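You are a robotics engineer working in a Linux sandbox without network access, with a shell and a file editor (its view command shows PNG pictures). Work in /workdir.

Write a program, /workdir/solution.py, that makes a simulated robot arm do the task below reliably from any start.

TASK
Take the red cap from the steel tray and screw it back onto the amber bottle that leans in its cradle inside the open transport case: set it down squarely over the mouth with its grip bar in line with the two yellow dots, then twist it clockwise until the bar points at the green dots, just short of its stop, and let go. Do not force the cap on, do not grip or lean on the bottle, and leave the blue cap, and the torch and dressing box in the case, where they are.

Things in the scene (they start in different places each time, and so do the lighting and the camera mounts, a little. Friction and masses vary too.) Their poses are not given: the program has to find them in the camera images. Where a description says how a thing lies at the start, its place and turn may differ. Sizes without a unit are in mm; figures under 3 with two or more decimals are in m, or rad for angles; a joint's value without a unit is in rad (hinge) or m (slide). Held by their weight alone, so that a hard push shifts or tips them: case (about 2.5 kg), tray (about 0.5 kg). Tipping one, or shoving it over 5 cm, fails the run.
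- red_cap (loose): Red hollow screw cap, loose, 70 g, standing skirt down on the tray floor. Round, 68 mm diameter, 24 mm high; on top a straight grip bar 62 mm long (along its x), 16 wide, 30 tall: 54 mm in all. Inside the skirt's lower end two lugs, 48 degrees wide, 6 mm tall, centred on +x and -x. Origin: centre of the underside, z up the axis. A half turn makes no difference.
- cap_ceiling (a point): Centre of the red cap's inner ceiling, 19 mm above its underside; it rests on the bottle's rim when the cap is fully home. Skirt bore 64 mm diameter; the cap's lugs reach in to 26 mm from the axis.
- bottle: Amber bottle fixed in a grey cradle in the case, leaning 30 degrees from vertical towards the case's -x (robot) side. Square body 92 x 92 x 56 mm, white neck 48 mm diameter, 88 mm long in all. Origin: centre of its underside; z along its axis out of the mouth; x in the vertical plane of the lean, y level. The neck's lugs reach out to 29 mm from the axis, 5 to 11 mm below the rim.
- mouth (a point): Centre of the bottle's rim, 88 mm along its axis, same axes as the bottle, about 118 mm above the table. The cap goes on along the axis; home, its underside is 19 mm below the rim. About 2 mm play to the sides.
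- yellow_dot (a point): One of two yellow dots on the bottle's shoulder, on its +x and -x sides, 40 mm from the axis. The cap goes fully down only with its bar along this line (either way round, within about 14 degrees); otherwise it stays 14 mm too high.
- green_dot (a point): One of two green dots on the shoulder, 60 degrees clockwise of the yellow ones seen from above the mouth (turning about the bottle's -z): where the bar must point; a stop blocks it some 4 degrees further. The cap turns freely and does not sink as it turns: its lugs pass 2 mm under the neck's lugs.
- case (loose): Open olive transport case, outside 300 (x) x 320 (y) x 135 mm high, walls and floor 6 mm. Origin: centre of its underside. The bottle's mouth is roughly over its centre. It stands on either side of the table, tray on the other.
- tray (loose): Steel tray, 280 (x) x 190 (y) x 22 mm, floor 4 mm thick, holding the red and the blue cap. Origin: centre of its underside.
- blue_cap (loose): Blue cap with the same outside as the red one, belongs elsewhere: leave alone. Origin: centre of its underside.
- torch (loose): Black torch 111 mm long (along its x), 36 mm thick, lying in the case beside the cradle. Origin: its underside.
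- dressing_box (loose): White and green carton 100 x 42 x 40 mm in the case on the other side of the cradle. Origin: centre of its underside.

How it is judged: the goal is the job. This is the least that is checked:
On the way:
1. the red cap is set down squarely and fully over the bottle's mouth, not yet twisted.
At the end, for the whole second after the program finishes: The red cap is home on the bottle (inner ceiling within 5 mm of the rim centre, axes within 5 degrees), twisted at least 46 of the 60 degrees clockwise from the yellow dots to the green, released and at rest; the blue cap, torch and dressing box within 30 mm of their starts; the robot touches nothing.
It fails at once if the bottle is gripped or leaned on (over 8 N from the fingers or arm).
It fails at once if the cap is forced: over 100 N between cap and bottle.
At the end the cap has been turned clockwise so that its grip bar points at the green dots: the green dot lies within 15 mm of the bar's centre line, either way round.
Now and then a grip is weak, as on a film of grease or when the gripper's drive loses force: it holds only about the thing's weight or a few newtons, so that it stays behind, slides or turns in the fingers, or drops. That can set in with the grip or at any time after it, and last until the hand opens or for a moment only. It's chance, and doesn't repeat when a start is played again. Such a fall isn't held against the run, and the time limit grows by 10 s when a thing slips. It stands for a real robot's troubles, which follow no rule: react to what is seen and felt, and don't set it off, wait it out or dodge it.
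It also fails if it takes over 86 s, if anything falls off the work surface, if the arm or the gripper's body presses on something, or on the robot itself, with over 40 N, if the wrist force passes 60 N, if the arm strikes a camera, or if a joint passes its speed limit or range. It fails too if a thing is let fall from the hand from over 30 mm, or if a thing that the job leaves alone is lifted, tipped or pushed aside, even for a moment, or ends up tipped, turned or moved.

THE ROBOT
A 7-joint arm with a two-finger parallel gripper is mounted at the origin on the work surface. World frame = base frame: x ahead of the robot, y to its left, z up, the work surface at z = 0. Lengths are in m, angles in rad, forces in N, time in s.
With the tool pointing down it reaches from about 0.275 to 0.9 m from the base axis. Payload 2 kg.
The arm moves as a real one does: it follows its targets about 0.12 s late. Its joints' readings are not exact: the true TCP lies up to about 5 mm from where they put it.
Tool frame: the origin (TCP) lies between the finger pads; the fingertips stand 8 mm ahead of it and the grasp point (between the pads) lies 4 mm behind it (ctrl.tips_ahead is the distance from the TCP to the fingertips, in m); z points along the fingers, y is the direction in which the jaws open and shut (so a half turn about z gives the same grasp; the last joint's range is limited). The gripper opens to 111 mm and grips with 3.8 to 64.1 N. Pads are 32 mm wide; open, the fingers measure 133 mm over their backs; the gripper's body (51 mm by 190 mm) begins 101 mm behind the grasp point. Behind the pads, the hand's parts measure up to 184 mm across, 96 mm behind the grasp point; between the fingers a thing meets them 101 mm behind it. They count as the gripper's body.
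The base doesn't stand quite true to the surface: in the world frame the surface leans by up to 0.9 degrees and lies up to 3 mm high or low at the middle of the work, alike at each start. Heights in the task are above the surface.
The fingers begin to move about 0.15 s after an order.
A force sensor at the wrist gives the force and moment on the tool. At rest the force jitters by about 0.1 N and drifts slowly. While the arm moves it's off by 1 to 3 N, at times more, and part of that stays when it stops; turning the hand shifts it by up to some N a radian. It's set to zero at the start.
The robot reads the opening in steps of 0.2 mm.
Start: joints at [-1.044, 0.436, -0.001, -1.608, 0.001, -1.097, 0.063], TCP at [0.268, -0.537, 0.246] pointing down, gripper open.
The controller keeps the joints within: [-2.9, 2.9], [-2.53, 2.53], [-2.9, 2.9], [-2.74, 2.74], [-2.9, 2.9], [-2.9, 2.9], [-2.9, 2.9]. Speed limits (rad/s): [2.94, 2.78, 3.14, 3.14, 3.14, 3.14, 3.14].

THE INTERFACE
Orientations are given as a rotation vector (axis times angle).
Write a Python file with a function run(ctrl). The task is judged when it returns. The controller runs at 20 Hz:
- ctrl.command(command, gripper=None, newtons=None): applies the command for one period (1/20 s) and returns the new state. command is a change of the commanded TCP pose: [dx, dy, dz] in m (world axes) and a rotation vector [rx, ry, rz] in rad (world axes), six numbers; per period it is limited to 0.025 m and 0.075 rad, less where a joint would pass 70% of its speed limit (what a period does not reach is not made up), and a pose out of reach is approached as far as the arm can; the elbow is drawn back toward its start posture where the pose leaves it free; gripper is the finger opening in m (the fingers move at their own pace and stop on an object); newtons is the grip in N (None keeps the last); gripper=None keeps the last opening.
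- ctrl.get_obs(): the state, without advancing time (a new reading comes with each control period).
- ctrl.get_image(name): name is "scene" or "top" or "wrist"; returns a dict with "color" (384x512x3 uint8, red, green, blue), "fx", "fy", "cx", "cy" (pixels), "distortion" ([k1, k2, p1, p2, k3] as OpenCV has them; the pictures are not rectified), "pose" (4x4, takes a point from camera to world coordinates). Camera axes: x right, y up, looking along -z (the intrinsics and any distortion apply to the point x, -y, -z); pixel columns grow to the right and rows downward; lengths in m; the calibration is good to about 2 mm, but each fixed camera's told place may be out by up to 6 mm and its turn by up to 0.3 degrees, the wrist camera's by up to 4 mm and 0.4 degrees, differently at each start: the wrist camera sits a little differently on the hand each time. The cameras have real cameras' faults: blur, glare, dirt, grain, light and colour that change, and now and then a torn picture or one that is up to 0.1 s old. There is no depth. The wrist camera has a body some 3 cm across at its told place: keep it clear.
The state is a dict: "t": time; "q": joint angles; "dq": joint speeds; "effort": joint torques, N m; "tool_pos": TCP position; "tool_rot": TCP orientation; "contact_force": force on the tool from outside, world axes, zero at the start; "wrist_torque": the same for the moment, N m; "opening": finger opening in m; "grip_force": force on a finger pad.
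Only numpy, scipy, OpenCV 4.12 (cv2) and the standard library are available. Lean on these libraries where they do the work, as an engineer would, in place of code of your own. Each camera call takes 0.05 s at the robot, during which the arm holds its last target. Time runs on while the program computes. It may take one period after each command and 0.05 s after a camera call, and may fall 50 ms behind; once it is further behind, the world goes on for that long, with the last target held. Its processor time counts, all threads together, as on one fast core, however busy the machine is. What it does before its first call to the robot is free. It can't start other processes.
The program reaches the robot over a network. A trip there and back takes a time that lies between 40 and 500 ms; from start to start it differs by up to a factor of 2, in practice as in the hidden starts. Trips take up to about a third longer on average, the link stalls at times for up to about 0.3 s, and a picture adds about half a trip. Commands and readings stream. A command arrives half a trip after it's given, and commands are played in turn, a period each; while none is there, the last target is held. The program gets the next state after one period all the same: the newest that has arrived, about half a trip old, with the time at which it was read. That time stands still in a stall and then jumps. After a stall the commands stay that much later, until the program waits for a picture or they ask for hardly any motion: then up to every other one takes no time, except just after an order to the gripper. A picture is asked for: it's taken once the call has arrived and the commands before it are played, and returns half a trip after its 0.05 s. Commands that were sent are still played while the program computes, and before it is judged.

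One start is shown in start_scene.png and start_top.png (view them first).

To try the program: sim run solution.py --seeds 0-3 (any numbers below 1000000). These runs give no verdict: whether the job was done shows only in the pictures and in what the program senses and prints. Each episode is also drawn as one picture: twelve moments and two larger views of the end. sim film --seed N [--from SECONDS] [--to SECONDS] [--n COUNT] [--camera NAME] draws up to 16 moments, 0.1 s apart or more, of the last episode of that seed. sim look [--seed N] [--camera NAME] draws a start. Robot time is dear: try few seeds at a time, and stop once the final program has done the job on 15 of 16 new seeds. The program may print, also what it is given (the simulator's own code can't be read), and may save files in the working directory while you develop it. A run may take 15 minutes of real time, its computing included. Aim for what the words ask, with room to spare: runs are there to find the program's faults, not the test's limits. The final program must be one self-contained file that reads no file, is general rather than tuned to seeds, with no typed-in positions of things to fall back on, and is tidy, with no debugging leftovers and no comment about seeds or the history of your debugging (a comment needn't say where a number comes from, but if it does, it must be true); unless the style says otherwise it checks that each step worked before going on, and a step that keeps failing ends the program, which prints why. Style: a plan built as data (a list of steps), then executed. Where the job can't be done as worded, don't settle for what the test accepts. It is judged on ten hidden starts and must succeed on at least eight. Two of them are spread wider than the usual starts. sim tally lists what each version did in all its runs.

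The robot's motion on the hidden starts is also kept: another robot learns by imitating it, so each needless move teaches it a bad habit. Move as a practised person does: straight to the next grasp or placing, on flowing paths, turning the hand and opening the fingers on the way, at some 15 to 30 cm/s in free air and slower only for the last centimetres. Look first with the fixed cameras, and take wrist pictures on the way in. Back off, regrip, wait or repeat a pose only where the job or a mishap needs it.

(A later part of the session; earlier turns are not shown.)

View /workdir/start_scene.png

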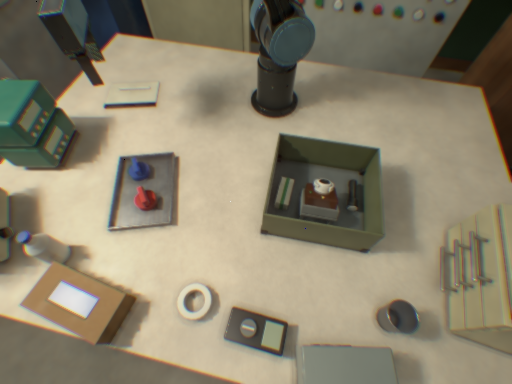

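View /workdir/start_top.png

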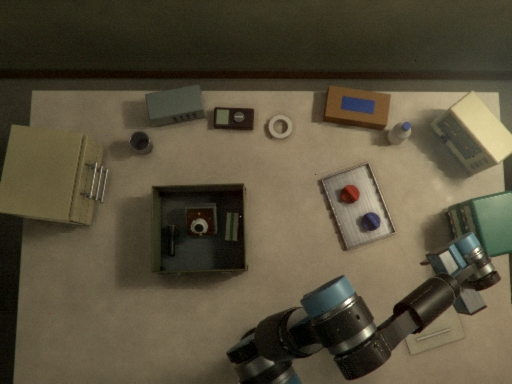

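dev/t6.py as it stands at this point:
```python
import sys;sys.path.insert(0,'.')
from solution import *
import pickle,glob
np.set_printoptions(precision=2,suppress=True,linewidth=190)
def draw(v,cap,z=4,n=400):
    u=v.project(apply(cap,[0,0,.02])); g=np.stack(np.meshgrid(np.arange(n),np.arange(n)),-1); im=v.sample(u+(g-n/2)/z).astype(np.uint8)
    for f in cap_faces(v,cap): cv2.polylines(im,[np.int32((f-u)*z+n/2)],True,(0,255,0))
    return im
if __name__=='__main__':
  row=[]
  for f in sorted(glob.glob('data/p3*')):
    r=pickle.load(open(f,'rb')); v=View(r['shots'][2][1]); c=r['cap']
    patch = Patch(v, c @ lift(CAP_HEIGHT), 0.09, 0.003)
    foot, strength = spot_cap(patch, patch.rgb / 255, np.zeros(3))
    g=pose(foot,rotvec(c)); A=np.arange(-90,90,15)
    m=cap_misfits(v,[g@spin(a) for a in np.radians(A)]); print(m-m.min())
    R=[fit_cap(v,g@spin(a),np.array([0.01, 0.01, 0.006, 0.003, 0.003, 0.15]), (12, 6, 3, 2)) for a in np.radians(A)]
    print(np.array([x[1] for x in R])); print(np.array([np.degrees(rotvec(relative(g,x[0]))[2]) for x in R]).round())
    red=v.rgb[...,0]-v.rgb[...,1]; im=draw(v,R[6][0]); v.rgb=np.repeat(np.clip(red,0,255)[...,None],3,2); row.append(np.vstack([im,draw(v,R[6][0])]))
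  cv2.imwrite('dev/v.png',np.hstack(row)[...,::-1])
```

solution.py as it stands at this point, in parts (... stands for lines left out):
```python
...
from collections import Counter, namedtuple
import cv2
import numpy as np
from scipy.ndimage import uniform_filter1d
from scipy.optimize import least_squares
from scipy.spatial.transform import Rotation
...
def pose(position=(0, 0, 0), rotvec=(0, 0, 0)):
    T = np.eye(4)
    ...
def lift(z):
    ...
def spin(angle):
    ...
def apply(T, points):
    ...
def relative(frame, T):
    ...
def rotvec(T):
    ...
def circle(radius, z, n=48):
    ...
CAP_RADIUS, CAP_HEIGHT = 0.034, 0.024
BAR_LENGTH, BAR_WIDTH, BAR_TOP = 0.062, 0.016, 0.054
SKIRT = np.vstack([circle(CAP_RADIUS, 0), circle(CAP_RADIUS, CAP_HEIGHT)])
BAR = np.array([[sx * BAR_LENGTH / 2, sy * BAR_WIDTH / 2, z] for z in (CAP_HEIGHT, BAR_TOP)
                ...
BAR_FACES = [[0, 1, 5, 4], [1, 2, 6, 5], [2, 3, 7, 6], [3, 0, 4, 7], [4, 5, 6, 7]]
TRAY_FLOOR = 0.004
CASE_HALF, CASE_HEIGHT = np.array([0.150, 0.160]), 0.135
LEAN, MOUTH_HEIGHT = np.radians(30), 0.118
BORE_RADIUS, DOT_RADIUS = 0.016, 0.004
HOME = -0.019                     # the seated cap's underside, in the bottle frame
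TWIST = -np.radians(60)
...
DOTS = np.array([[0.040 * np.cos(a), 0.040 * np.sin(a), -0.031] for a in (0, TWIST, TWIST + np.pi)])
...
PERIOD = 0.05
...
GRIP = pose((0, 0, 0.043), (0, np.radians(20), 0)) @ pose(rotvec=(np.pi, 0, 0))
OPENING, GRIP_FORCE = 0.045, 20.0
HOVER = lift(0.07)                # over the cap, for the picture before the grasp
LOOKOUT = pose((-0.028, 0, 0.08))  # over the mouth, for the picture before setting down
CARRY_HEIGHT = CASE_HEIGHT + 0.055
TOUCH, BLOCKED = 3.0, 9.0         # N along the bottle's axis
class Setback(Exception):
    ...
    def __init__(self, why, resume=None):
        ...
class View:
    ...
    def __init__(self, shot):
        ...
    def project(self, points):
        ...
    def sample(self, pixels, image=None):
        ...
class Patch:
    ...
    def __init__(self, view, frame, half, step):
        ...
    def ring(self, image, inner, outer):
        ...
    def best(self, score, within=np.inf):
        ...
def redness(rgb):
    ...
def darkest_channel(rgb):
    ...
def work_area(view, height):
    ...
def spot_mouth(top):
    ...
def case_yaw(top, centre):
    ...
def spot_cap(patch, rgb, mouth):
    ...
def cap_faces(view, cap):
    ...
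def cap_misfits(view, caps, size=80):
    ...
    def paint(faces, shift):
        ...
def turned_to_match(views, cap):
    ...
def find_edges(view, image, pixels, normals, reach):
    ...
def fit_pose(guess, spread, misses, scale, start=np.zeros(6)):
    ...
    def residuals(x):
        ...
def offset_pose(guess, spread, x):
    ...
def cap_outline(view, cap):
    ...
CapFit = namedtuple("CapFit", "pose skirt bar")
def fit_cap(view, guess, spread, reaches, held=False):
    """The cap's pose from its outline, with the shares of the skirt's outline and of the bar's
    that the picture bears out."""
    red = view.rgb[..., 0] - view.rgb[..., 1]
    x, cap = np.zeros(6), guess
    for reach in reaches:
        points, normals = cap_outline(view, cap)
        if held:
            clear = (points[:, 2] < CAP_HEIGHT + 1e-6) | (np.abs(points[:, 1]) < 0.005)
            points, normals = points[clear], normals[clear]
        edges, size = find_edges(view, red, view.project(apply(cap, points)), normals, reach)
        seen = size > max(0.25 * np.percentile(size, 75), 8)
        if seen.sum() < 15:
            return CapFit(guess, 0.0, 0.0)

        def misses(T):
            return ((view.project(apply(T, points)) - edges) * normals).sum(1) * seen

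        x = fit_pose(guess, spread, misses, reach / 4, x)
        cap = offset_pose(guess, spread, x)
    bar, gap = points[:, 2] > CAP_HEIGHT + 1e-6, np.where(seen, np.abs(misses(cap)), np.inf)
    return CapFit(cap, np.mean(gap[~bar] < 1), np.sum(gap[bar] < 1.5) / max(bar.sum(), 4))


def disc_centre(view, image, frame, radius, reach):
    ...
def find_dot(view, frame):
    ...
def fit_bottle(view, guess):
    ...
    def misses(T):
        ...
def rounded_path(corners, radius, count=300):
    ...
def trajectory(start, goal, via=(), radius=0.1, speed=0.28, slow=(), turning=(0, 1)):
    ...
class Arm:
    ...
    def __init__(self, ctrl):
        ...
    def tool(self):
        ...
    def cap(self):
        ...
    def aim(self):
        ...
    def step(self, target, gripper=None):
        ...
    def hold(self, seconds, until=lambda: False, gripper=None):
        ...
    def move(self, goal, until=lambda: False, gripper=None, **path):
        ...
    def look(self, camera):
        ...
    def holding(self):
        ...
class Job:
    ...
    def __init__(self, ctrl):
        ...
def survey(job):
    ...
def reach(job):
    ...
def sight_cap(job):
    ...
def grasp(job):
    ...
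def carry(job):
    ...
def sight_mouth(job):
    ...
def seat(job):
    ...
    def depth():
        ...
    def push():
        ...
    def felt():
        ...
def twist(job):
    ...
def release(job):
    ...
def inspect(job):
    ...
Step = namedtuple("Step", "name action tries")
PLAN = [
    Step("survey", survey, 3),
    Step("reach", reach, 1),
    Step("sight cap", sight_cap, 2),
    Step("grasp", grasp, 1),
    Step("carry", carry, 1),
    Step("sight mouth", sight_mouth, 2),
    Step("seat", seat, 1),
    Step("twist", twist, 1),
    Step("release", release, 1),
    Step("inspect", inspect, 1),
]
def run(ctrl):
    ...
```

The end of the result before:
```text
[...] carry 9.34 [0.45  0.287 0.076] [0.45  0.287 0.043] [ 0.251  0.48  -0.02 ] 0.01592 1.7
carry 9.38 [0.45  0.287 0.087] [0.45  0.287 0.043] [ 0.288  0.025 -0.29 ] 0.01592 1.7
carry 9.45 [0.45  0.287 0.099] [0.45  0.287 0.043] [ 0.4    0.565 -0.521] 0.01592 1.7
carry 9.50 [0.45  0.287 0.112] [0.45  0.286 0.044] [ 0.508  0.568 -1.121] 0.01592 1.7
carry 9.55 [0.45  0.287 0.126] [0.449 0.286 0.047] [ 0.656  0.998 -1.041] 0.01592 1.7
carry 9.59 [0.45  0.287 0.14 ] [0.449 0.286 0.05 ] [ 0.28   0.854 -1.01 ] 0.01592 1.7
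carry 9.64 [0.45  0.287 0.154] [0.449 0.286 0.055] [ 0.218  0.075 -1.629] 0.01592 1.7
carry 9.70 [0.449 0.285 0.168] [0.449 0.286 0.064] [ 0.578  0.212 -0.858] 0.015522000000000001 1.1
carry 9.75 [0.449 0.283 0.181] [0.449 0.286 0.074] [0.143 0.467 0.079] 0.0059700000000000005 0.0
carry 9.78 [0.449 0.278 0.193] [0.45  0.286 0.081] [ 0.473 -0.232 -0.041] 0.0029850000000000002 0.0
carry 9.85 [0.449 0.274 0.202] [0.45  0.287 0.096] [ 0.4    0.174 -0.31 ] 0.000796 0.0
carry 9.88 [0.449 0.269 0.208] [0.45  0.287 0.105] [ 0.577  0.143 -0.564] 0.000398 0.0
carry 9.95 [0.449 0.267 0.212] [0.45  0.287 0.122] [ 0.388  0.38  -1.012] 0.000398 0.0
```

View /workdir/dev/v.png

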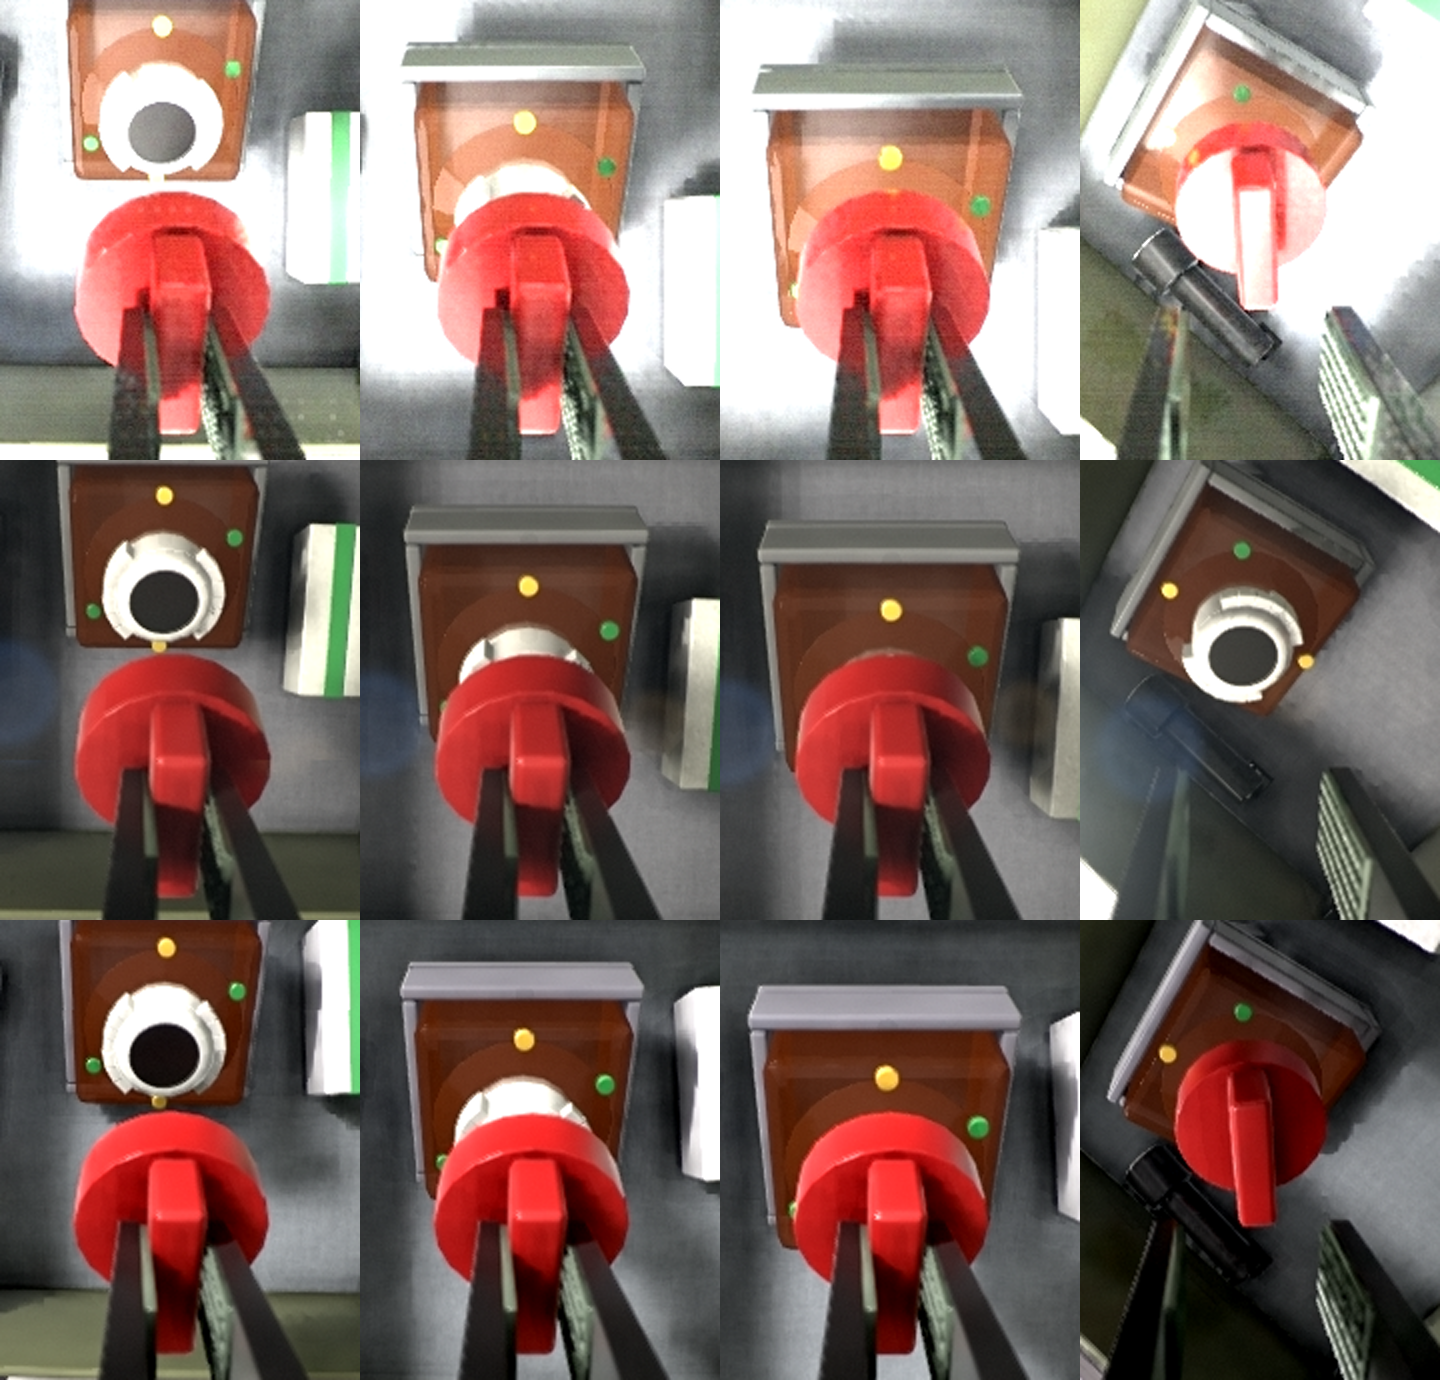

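```bash
cd /workdir; cat > dev/t7.py <<'E'
import sys;sys.path.insert(0,'dev')
from t6 import *
import solution
solution.print=lambda *a:None
def B0(neck,yaw): return pose(neck,(0,0,yaw))@pose(rotvec=(0,-LEAN,0))
ims=[]
def show(v,B):
    z=6;n=700;u=v.project(apply(B,[0,0,-.02])); g=np.stack(np.meshgrid(np.arange(n),np.arange(n)),-1); im=v.sample(u+(g-n/2)/z).astype(np.uint8)
    sq=np.array([[1,1,0],[1,-1,0],[-1,-1,0],[-1,1,0]])*.046
    for c in [circle(.024,0),circle(.029,-.005),circle(.016,0),circle(.024,-.032),sq+[0,0,-.032]]+[circle(.004,0)+d for d in list(DOTS)+[[-.04,0,-.031]]]:
        cv2.polylines(im,[np.int32((v.project(apply(B,c))-u)*z+n/2)],True,(0,128,255))
    ims.append(im)
for f in sorted(glob.glob('data/p2*')):
    r=pickle.load(open(f,'rb')); g=B0(r['est'][0],r['est'][2])
    print(f,[None if B is None else B[:3,3]*1e3 for B in (fit_bottle(View(s[1]),g) for s in r['shots'][3:5])])
r=pickle.load(open('data/b_265_176.pkl','rb'))
for s in (r['shots'][3],r['shots'][6]):
    v=View(s[2]);B=fit_bottle(v,s[5]); print(B[:3,3]*1e3,v.eye*1e3,np.degrees(rotvec(relative(r['shots'][3][5],B))));show(v,B)
cv2.imwrite('dev/v.png',np.hstack(ims)[...,::-1])
# triangulate the dots
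for f in ('b_904_176','b_265_176','b_567_171'):
    r=pickle.load(open('data/%s.pkl'%f,'rb')); B=r['shots'][4][5]; vs=[View(s[2]) for s in r['shots'][3:]]
    for d in DOTS[:2]:
        px=[find_dot(v,B@pose(d+([0,0,0] if i==0 else [-.002,0,-.004]))) for i,v in enumerate(vs)]
        for idx in ([0,1,2],[0,3]):
            s=least_squares(lambda x:np.concatenate([vs[i].project(apply(B,d+x*1e-3))-px[i][0] for i in idx]),np.zeros(3)); print(f,idx,s.x,s.fun)
E
python3 dev/t7.py
```

View /workdir/dev/v.png

```text
data/p2_474.pkl [array([460.13,  93.11, 119.2 ]), array([460.72,  92.91, 116.84])]
data/p2_501.pkl [array([492.53, 218.45, 121.08]), array([493.73, 217.07, 117.81])]
data/p2_537.pkl [array([ 535.78, -185.75,  121.96]), array([ 536.96, -184.92,  122.11])]
[461.38  90.58 119.66] [439.63 110.52 411.03] [-0.04 -0.42 -0.64]
Traceback (most recent call last):
  File "/workdir/dev/t7.py", line 18, in <module>
    v=View(s[2]);B=fit_bottle(v,s[5]); print(B[:3,3]*1e3,v.eye*1e3,np.degrees(rotvec(relative(r['shots'][3][5],B))));show(v,B)
                                             ~^^^^^^
TypeError: 'NoneType' object is not subscriptable
```

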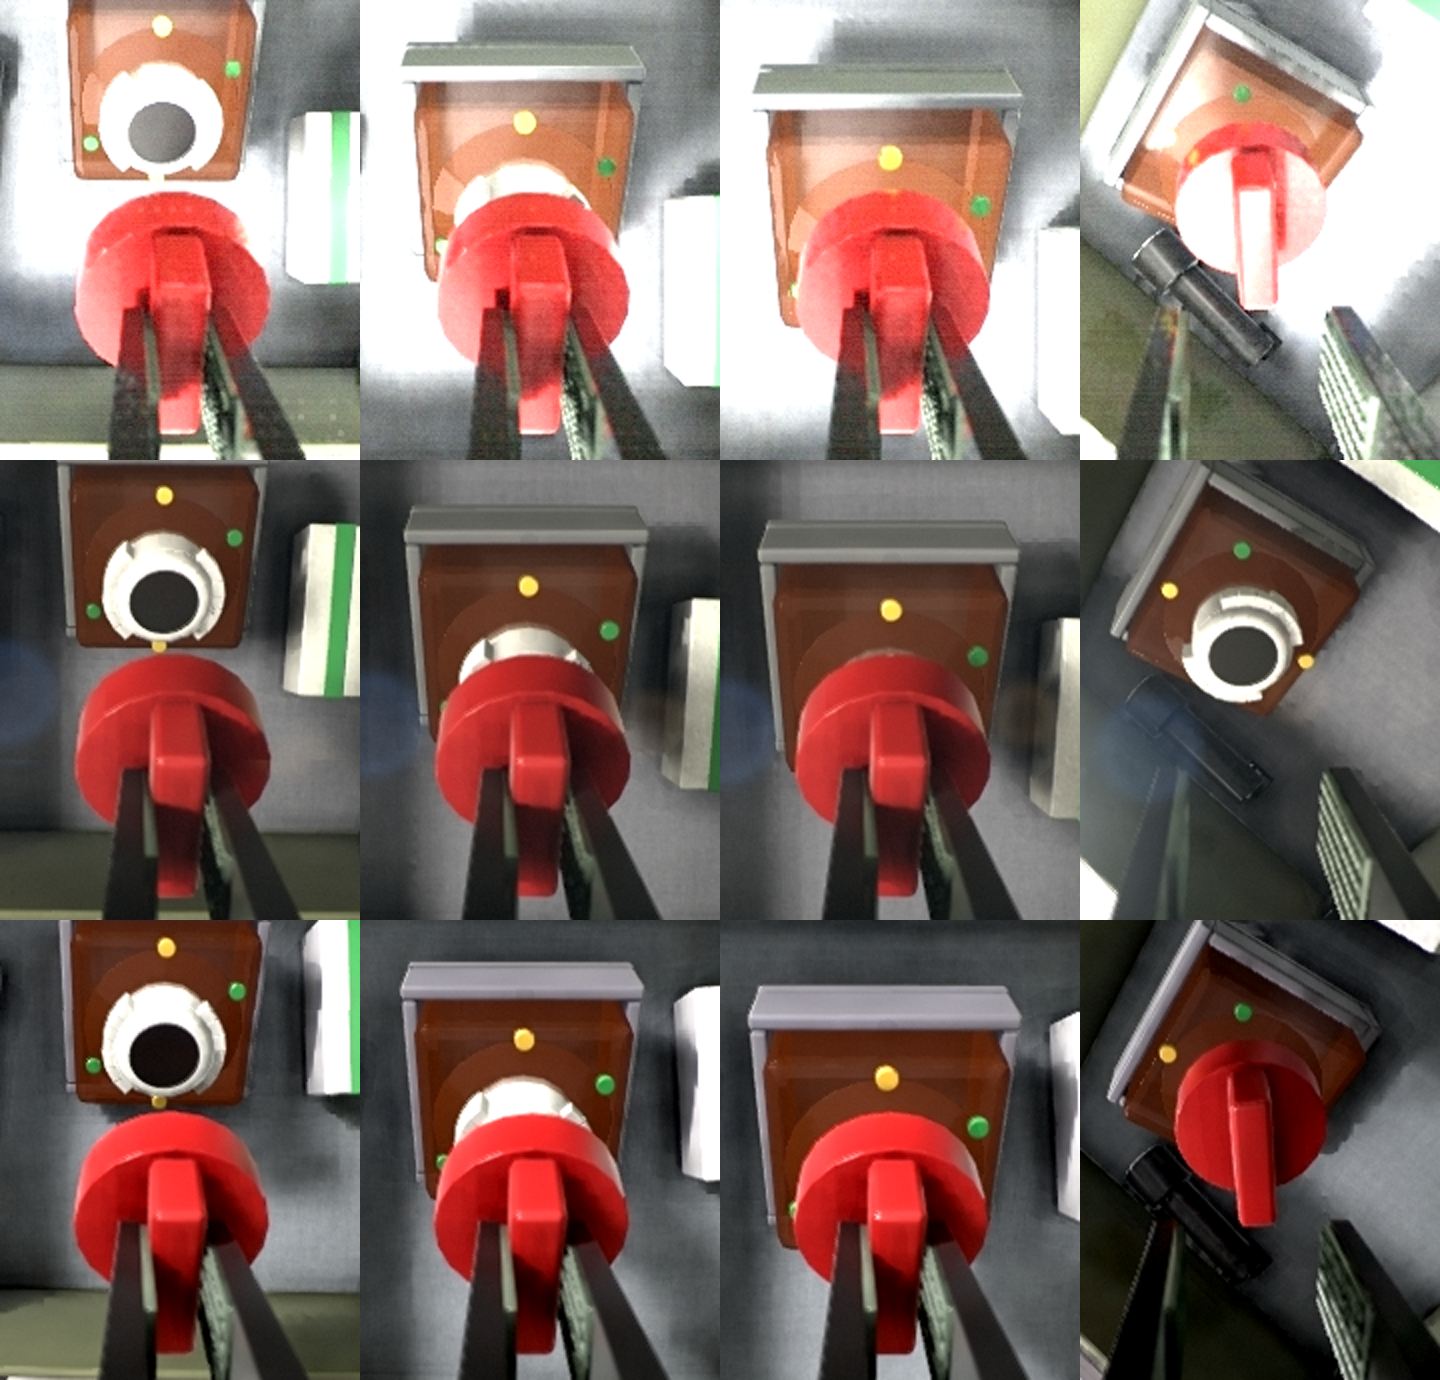

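```bash
cd /workdir; sed -i "s/v=View(s\[2\]);B=fit_bottle(v,s\[5\]); print/v=View(s[2]);B=fit_bottle(v,s[5]); B=s[5] if B is None else B; print/" dev/t7.py; python3 dev/t7.py
```

View /workdir/dev/v.png

```text
data/p2_474.pkl [array([460.13,  93.11, 119.2 ]), array([460.72,  92.91, 116.84])]
data/p2_501.pkl [array([492.53, 218.45, 121.08]), array([493.73, 217.07, 117.81])]
data/p2_537.pkl [array([ 535.78, -185.75,  121.96]), array([ 536.96, -184.92,  122.11])]
[461.38  90.58 119.66] [439.63 110.52 411.03] [-0.04 -0.42 -0.64]
[461.38  90.58 119.66] [381.69 -13.07 378.02] [-0.04 -0.42 -0.64]
b_904_176 [0, 1, 2] [-1.21 -0.3  -4.07] [ 0.23  0.    0.11 -0.08 -0.27  0.07]
b_904_176 [0, 3] [ 4.01  0.64 12.75] [ 0.19 -0.77  0.6   0.58]
b_904_176 [0, 1, 2] [-1.11 -1.18 -3.3 ] [ 0.43  0.02 -0.39 -0.18  0.02  0.16]
b_904_176 [0, 3] [-0.83 -0.42 -1.52] [-0.08  0.33 -0.23 -0.23]
b_265_176 [0, 1, 2] [-0.41  0.48 -1.11] [-0.54  0.03  0.12 -0.05  0.33  0.02]
b_265_176 [0, 3] [0.11 0.3  2.35] [-0.17  0.56 -0.43 -0.46]
b_265_176 [0, 1, 2] [-0.86  0.12 -2.2 ] [-0.57  0.12  0.13 -0.09  0.33 -0.01]
b_265_176 [0, 3] [0.43 0.51 2.63] [-0.17  0.57 -0.39 -0.43]
b_567_171 [0, 1, 2] [-2.26  0.14 -7.88] [-0.58  0.03  0.03 -0.07  0.42  0.03]
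b_567_171 [0, 3] [-1.8  -0.19 -5.09] [-0.12  0.38 -0.29 -0.3 ]
b_567_171 [0, 1, 2] [-2.81 -0.88 -8.22] [-0.5   0.09  0.07 -0.03  0.33 -0.05]
b_567_171 [0, 3] [-1.83 -0.7  -4.58] [-0.11  0.37 -0.26 -0.28]
```

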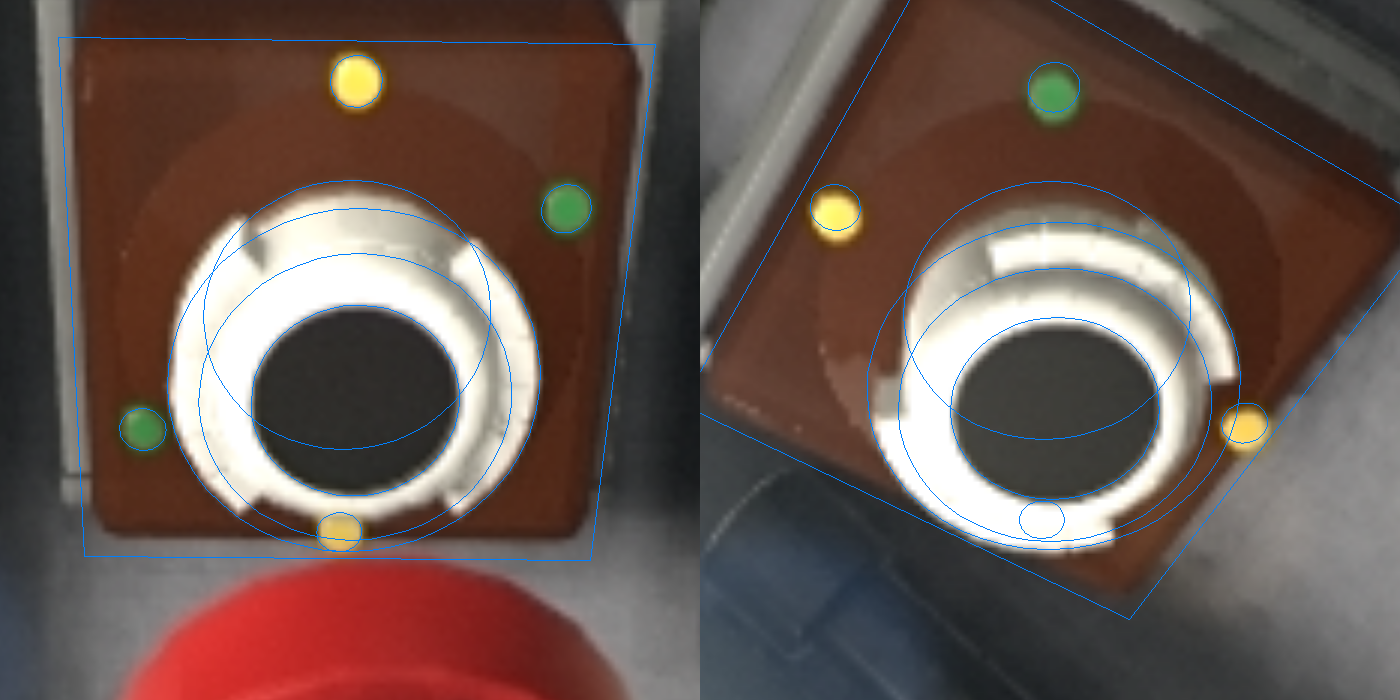

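```bash
cd /workdir; cat > dev/t8.py <<'E'
import sys;sys.path.insert(0,'dev')
from t6 import *
MOUNT=np.array([[0,.9641,.2656,.08415],[1,0,0,-.01305],[0,.2656,-.9641,-.1884],[0,0,0,1]])
rows=[]
for f in ('b_904_176','b_265_176','b_567_171'):
    r=pickle.load(open('data/%s.pkl'%f,'rb')); S=r['shots'][3:6]
    for s in S:
        v=View(s[2]); g=s[2]['pose']@np.linalg.inv(MOUNT)@np.linalg.inv(GRIP)
        c=fit_cap(v,g,np.array([0.006, 0.003, 0.006, 0.008, 0.012, 0.008]), (10, 5, 2, 1.5), held=True)
        print(f,s[2]['fx'],s[2]['cx'],s[2]['cy'],relative(g,c.pose)[:3,3]*1e3,c[1:],s[3]['dq'])
    a,b=[s[2]['color'][...,0] for s in S[:2]]
    rows.append(cv2.resize(np.dstack([a,b,b])[130:384],None,fx=2,fy=2,interpolation=cv2.INTER_CUBIC))
cv2.imwrite('dev/v.png',np.vstack(rows)[...,::-1])
E
python3 dev/t8.py
```

View /workdir/dev/v.png

```text
b_904_176 313.112 255.58800000000002 188.196 [ 1.92 -0.38  0.52] (np.float64(0.7894736842105263), np.float64(0.16666666666666666)) [ 0.01  0.   -0.    0.   -0.   -0.   -0.  ]
b_904_176 313.112 255.58800000000002 188.196 [-0.8  -1.51 -3.52] (np.float64(0.8085106382978723), np.float64(0.0)) [-0. -0. -0.  0.  0. -0.  0.]
b_904_176 313.112 255.58800000000002 188.196 [ 0.24 -1.55 -3.44] (np.float64(0.7127659574468085), np.float64(1.0)) [-0. -0. -0.  0.  0. -0.  0.]
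b_265_176 313.112 255.58800000000002 188.196 [ 0.31 -1.23 -0.9 ] (np.float64(0.7684210526315789), np.float64(1.0)) [ 0.02  0.   -0.   -0.   -0.   -0.   -0.  ]
b_265_176 313.112 255.58800000000002 188.196 [-0.31 -1.34 -1.49] (np.float64(0.7659574468085106), np.float64(1.0)) [ 0.02  0.   -0.02  0.    0.01 -0.   -0.01]
b_265_176 313.112 255.58800000000002 188.196 [ 0.08 -1.29 -1.17] (np.float64(0.7446808510638298), np.float64(1.0)) [ 0.    0.   -0.    0.    0.    0.   -0.01]
b_567_171 313.112 255.58800000000002 188.196 [ 0.62 -0.73 -1.86] (np.float64(0.7368421052631579), np.float64(1.0)) [-0.01 -0.    0.   -0.   -0.01  0.01  0.  ]
b_567_171 313.112 255.58800000000002 188.196 [-0.14 -0.97 -2.14] (np.float64(0.7446808510638298), np.float64(1.0)) [-0.  0. -0. -0. -0.  0. -0.]
b_567_171 313.112 255.58800000000002 188.196 [ 0.78 -0.51 -1.5 ] (np.float64(0.7553191489361702), np.float64(1.0)) [ 0. -0.  0.  0.  0.  0.  0.]
```

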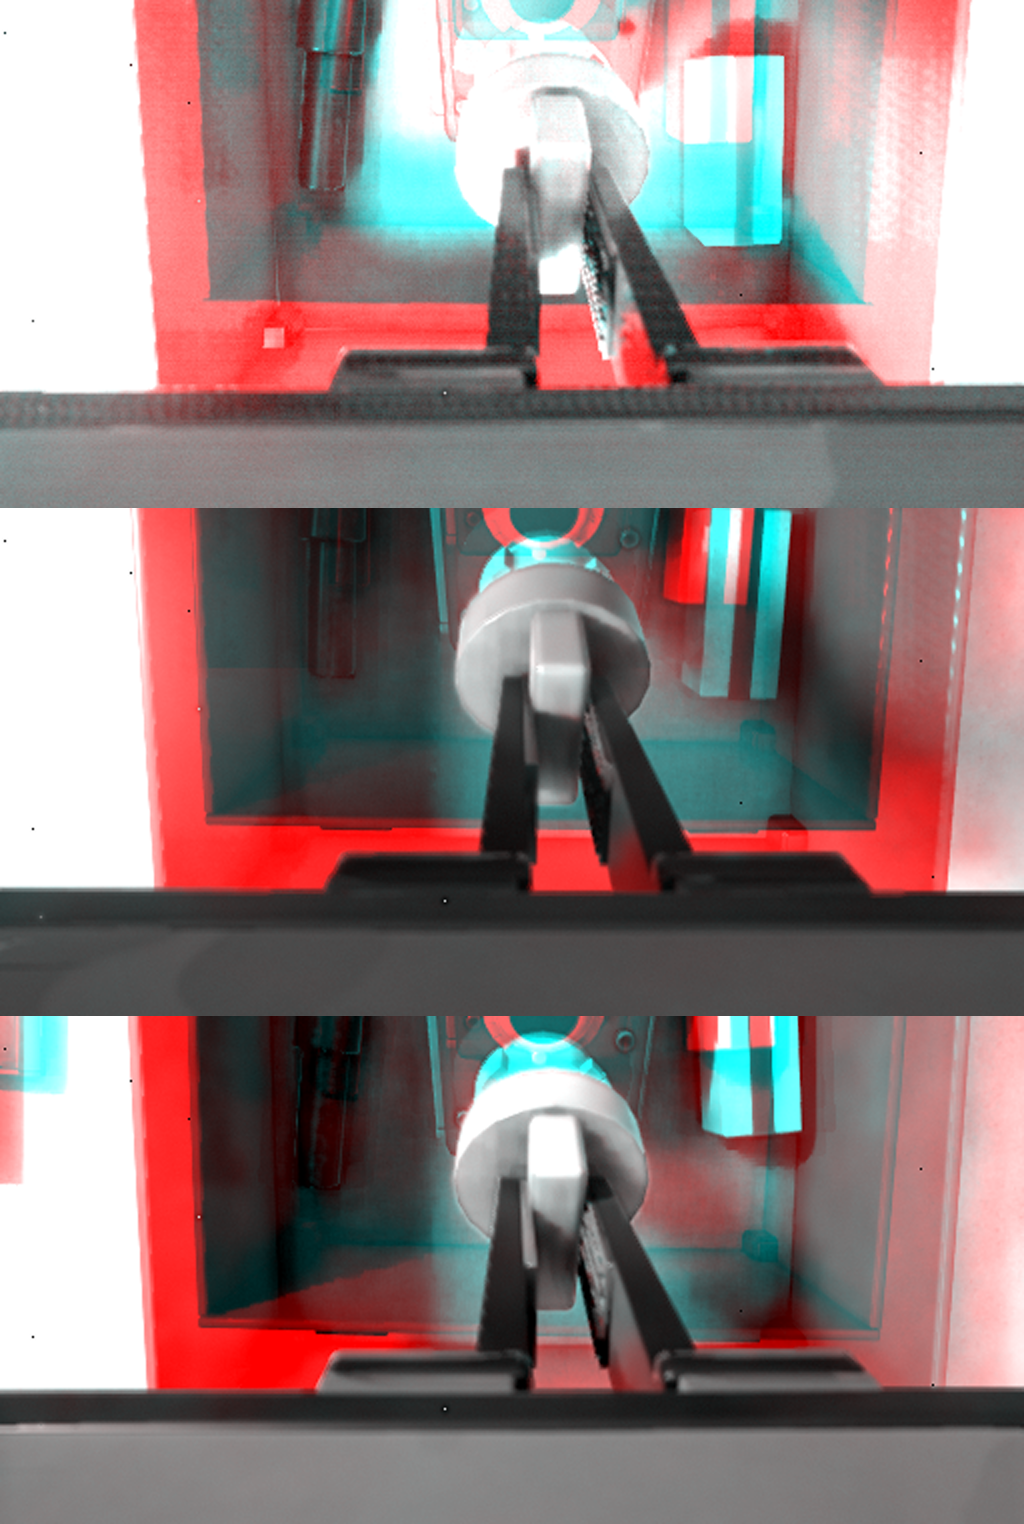

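```bash
cd /workdir; cat > dev/t9.py <<'E'
import sys;sys.path.insert(0,'dev')
from t6 import *
import solution as S, inspect as I
MOUNT=np.array([[0,.9641,.2656,.08415],[1,0,0,-.01305],[0,.2656,-.9641,-.1884],[0,0,0,1]])
runs=[]
for f in ('b_904_176','b_265_176','b_567_171'):
    r=pickle.load(open('data/%s.pkl'%f,'rb')); runs.append([s[2] for s in r['shots'][3:6]])
for f in sorted(glob.glob('data/p3*')):
    r=pickle.load(open(f,'rb')); runs.append([s[1] for s in r['shots'][3:6]])
src=I.getsource(S.fit_cap).replace('view.rgb[..., 0] - view.rgb[..., 1]','CH(view.rgb)').replace('    bar, gap =','    view.far=np.median(misses(cap)[(points[:,2]>.03)&seen])\n    bar, gap =')
exec(src,S.__dict__)
S.SKIRT[:,:2]*=33.4/34; S.BAR[:,:2]-=np.sign(S.BAR[:,:2])*.0008; S.BAR[4:,2]-=.0008
lin=lambda c:255*(c/255)**2.2
for name,ch in {'R-G':lambda c:c[...,0]-c[...,1],'lin':lambda c:lin(c[...,0])-lin(c[...,1]),'R-1.5G':lambda c:c[...,0]-1.5*c[...,1],'R-2G':lambda c:c[...,0]-2*c[...,1],'ratio':lambda c:300*(c[...,0]-c[...,1])/(c[...,0]+c[...,1]+40)}.items():
    S.CH=ch;Z=[];F=[]
    for shots in runs:
        z=[];fa=[]
        for s in shots:
            v=View(s); g=s['pose']@np.linalg.inv(MOUNT)@np.linalg.inv(GRIP); v.far=np.nan
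            c=S.fit_cap(v,g,np.array([0.006, 0.003, 0.006, 0.008, 0.012, 0.008]), (10, 5, 2, 1.5), held=True)
            z.append(relative(g,c.pose)[:3,3]*1e3);fa.append(v.far)
        Z.append(z);F.append(fa)
    Z=np.array(Z); print(name,'std',Z.std(1).mean(0),'mean',Z.mean((0,1)),'far',np.nanmedian(F)); print(Z[...,2].T)
E
python3 dev/t9.py 2>/dev/null
python3 - <<'E'
import pickle,numpy as np,cv2
r=pickle.load(open('/workdir/data/b_904_176.pkl','rb'))
np.set_printoptions(linewidth=200)
for s in r['shots'][3:5]:
    im=s[2]['color'];print(im[210:216,222:234].mean(0).round().T); print(im[210:216,318:330].mean(0).round().T)
E
```

```text
R-G std [0.61 0.26 0.84] mean [ 0.56 -0.52 -0.89] far 0.31454972914673734
[[ 3.22  1.97  1.17 -1.52 -1.   -3.1  -6.14]
 [-0.67  1.46  0.37 -0.66  2.69 -2.17 -4.9 ]
 [-1.05  1.69  1.28 -1.35 -2.04 -2.93 -5.03]]
lin std [0.8  0.25 0.97] mean [ 1.81 -0.46  0.65] far 0.3108603653358063
[[ 2.77  2.66  2.4   2.16  0.26 -2.46 -4.31]
 [-0.04  4.34  4.56  0.48  2.5  -0.41 -3.35]
 [-0.16  3.1   2.5   1.33 -1.23 -0.31 -3.13]]
R-1.5G std [0.32 0.12 0.35] mean [ 0.11 -0.78 -1.63] far 0.3696395065097234
[[-2.21  1.48  0.68 -1.81 -1.14 -2.92 -6.27]
 [-0.75  1.32  0.32 -1.04 -2.12 -2.4  -6.46]
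 [-0.97  1.16  1.34 -1.67 -1.8  -3.03 -5.95]]
R-2G std [0.4  0.12 0.43] mean [ 0.1  -0.8  -1.67] far 0.31588146291535457
[[-1.79  1.29  0.22 -1.82 -1.16 -3.24 -5.72]
 [-0.74  1.26  0.33 -1.33 -2.24 -2.74 -7.03]
 [-0.97  0.94  2.23 -1.79 -1.24 -3.04 -6.48]]
ratio std [1.06 0.35 1.33] mean [ 0.51 -0.46 -1.07] far 0.16905367531807505
[[ 3.59  1.25  1.46 -2.23 -1.51 -3.47 -7.33]
 [-1.17  0.5  -0.64 -1.93  3.14 -2.01 -2.17]
 [-1.53  0.82  2.1  -2.51 -1.81 -3.83 -3.21]]
[[128. 132. 132. 136. 148. 205. 255. 255. 255. 255. 255. 255.]
 [135. 137. 137. 131. 122. 147. 208. 205. 194. 192. 190. 184.]
 [142. 144. 142. 137. 128. 152. 210. 205. 193. 189. 187. 181.]]
[[235. 234. 233. 227. 226. 218. 217. 197. 173. 163. 155. 150.]
 [ 78.  76.  75.  74.  86. 103. 137. 154. 157. 160. 157. 154.]
 [ 73.  72.  73.  73.  86. 104. 138. 155. 158. 161. 157. 153.]]
[[255. 255. 255. 255. 255. 255. 255. 255. 255. 255. 255. 255.]
 [255. 255. 255. 255. 255. 255. 253. 206. 199. 194. 190. 185.]
 [255. 255. 255. 255. 255. 255. 254. 204. 195. 188. 184. 179.]]
[[242. 240. 234. 235. 224. 215. 254. 255. 255. 255. 255. 255.]
 [ 85.  83.  79.  85.  90. 109. 216. 255. 255. 255. 255. 255.]
 [ 81.  79.  76.  85.  94. 117. 225. 255. 255. 255. 255. 255.]]
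```

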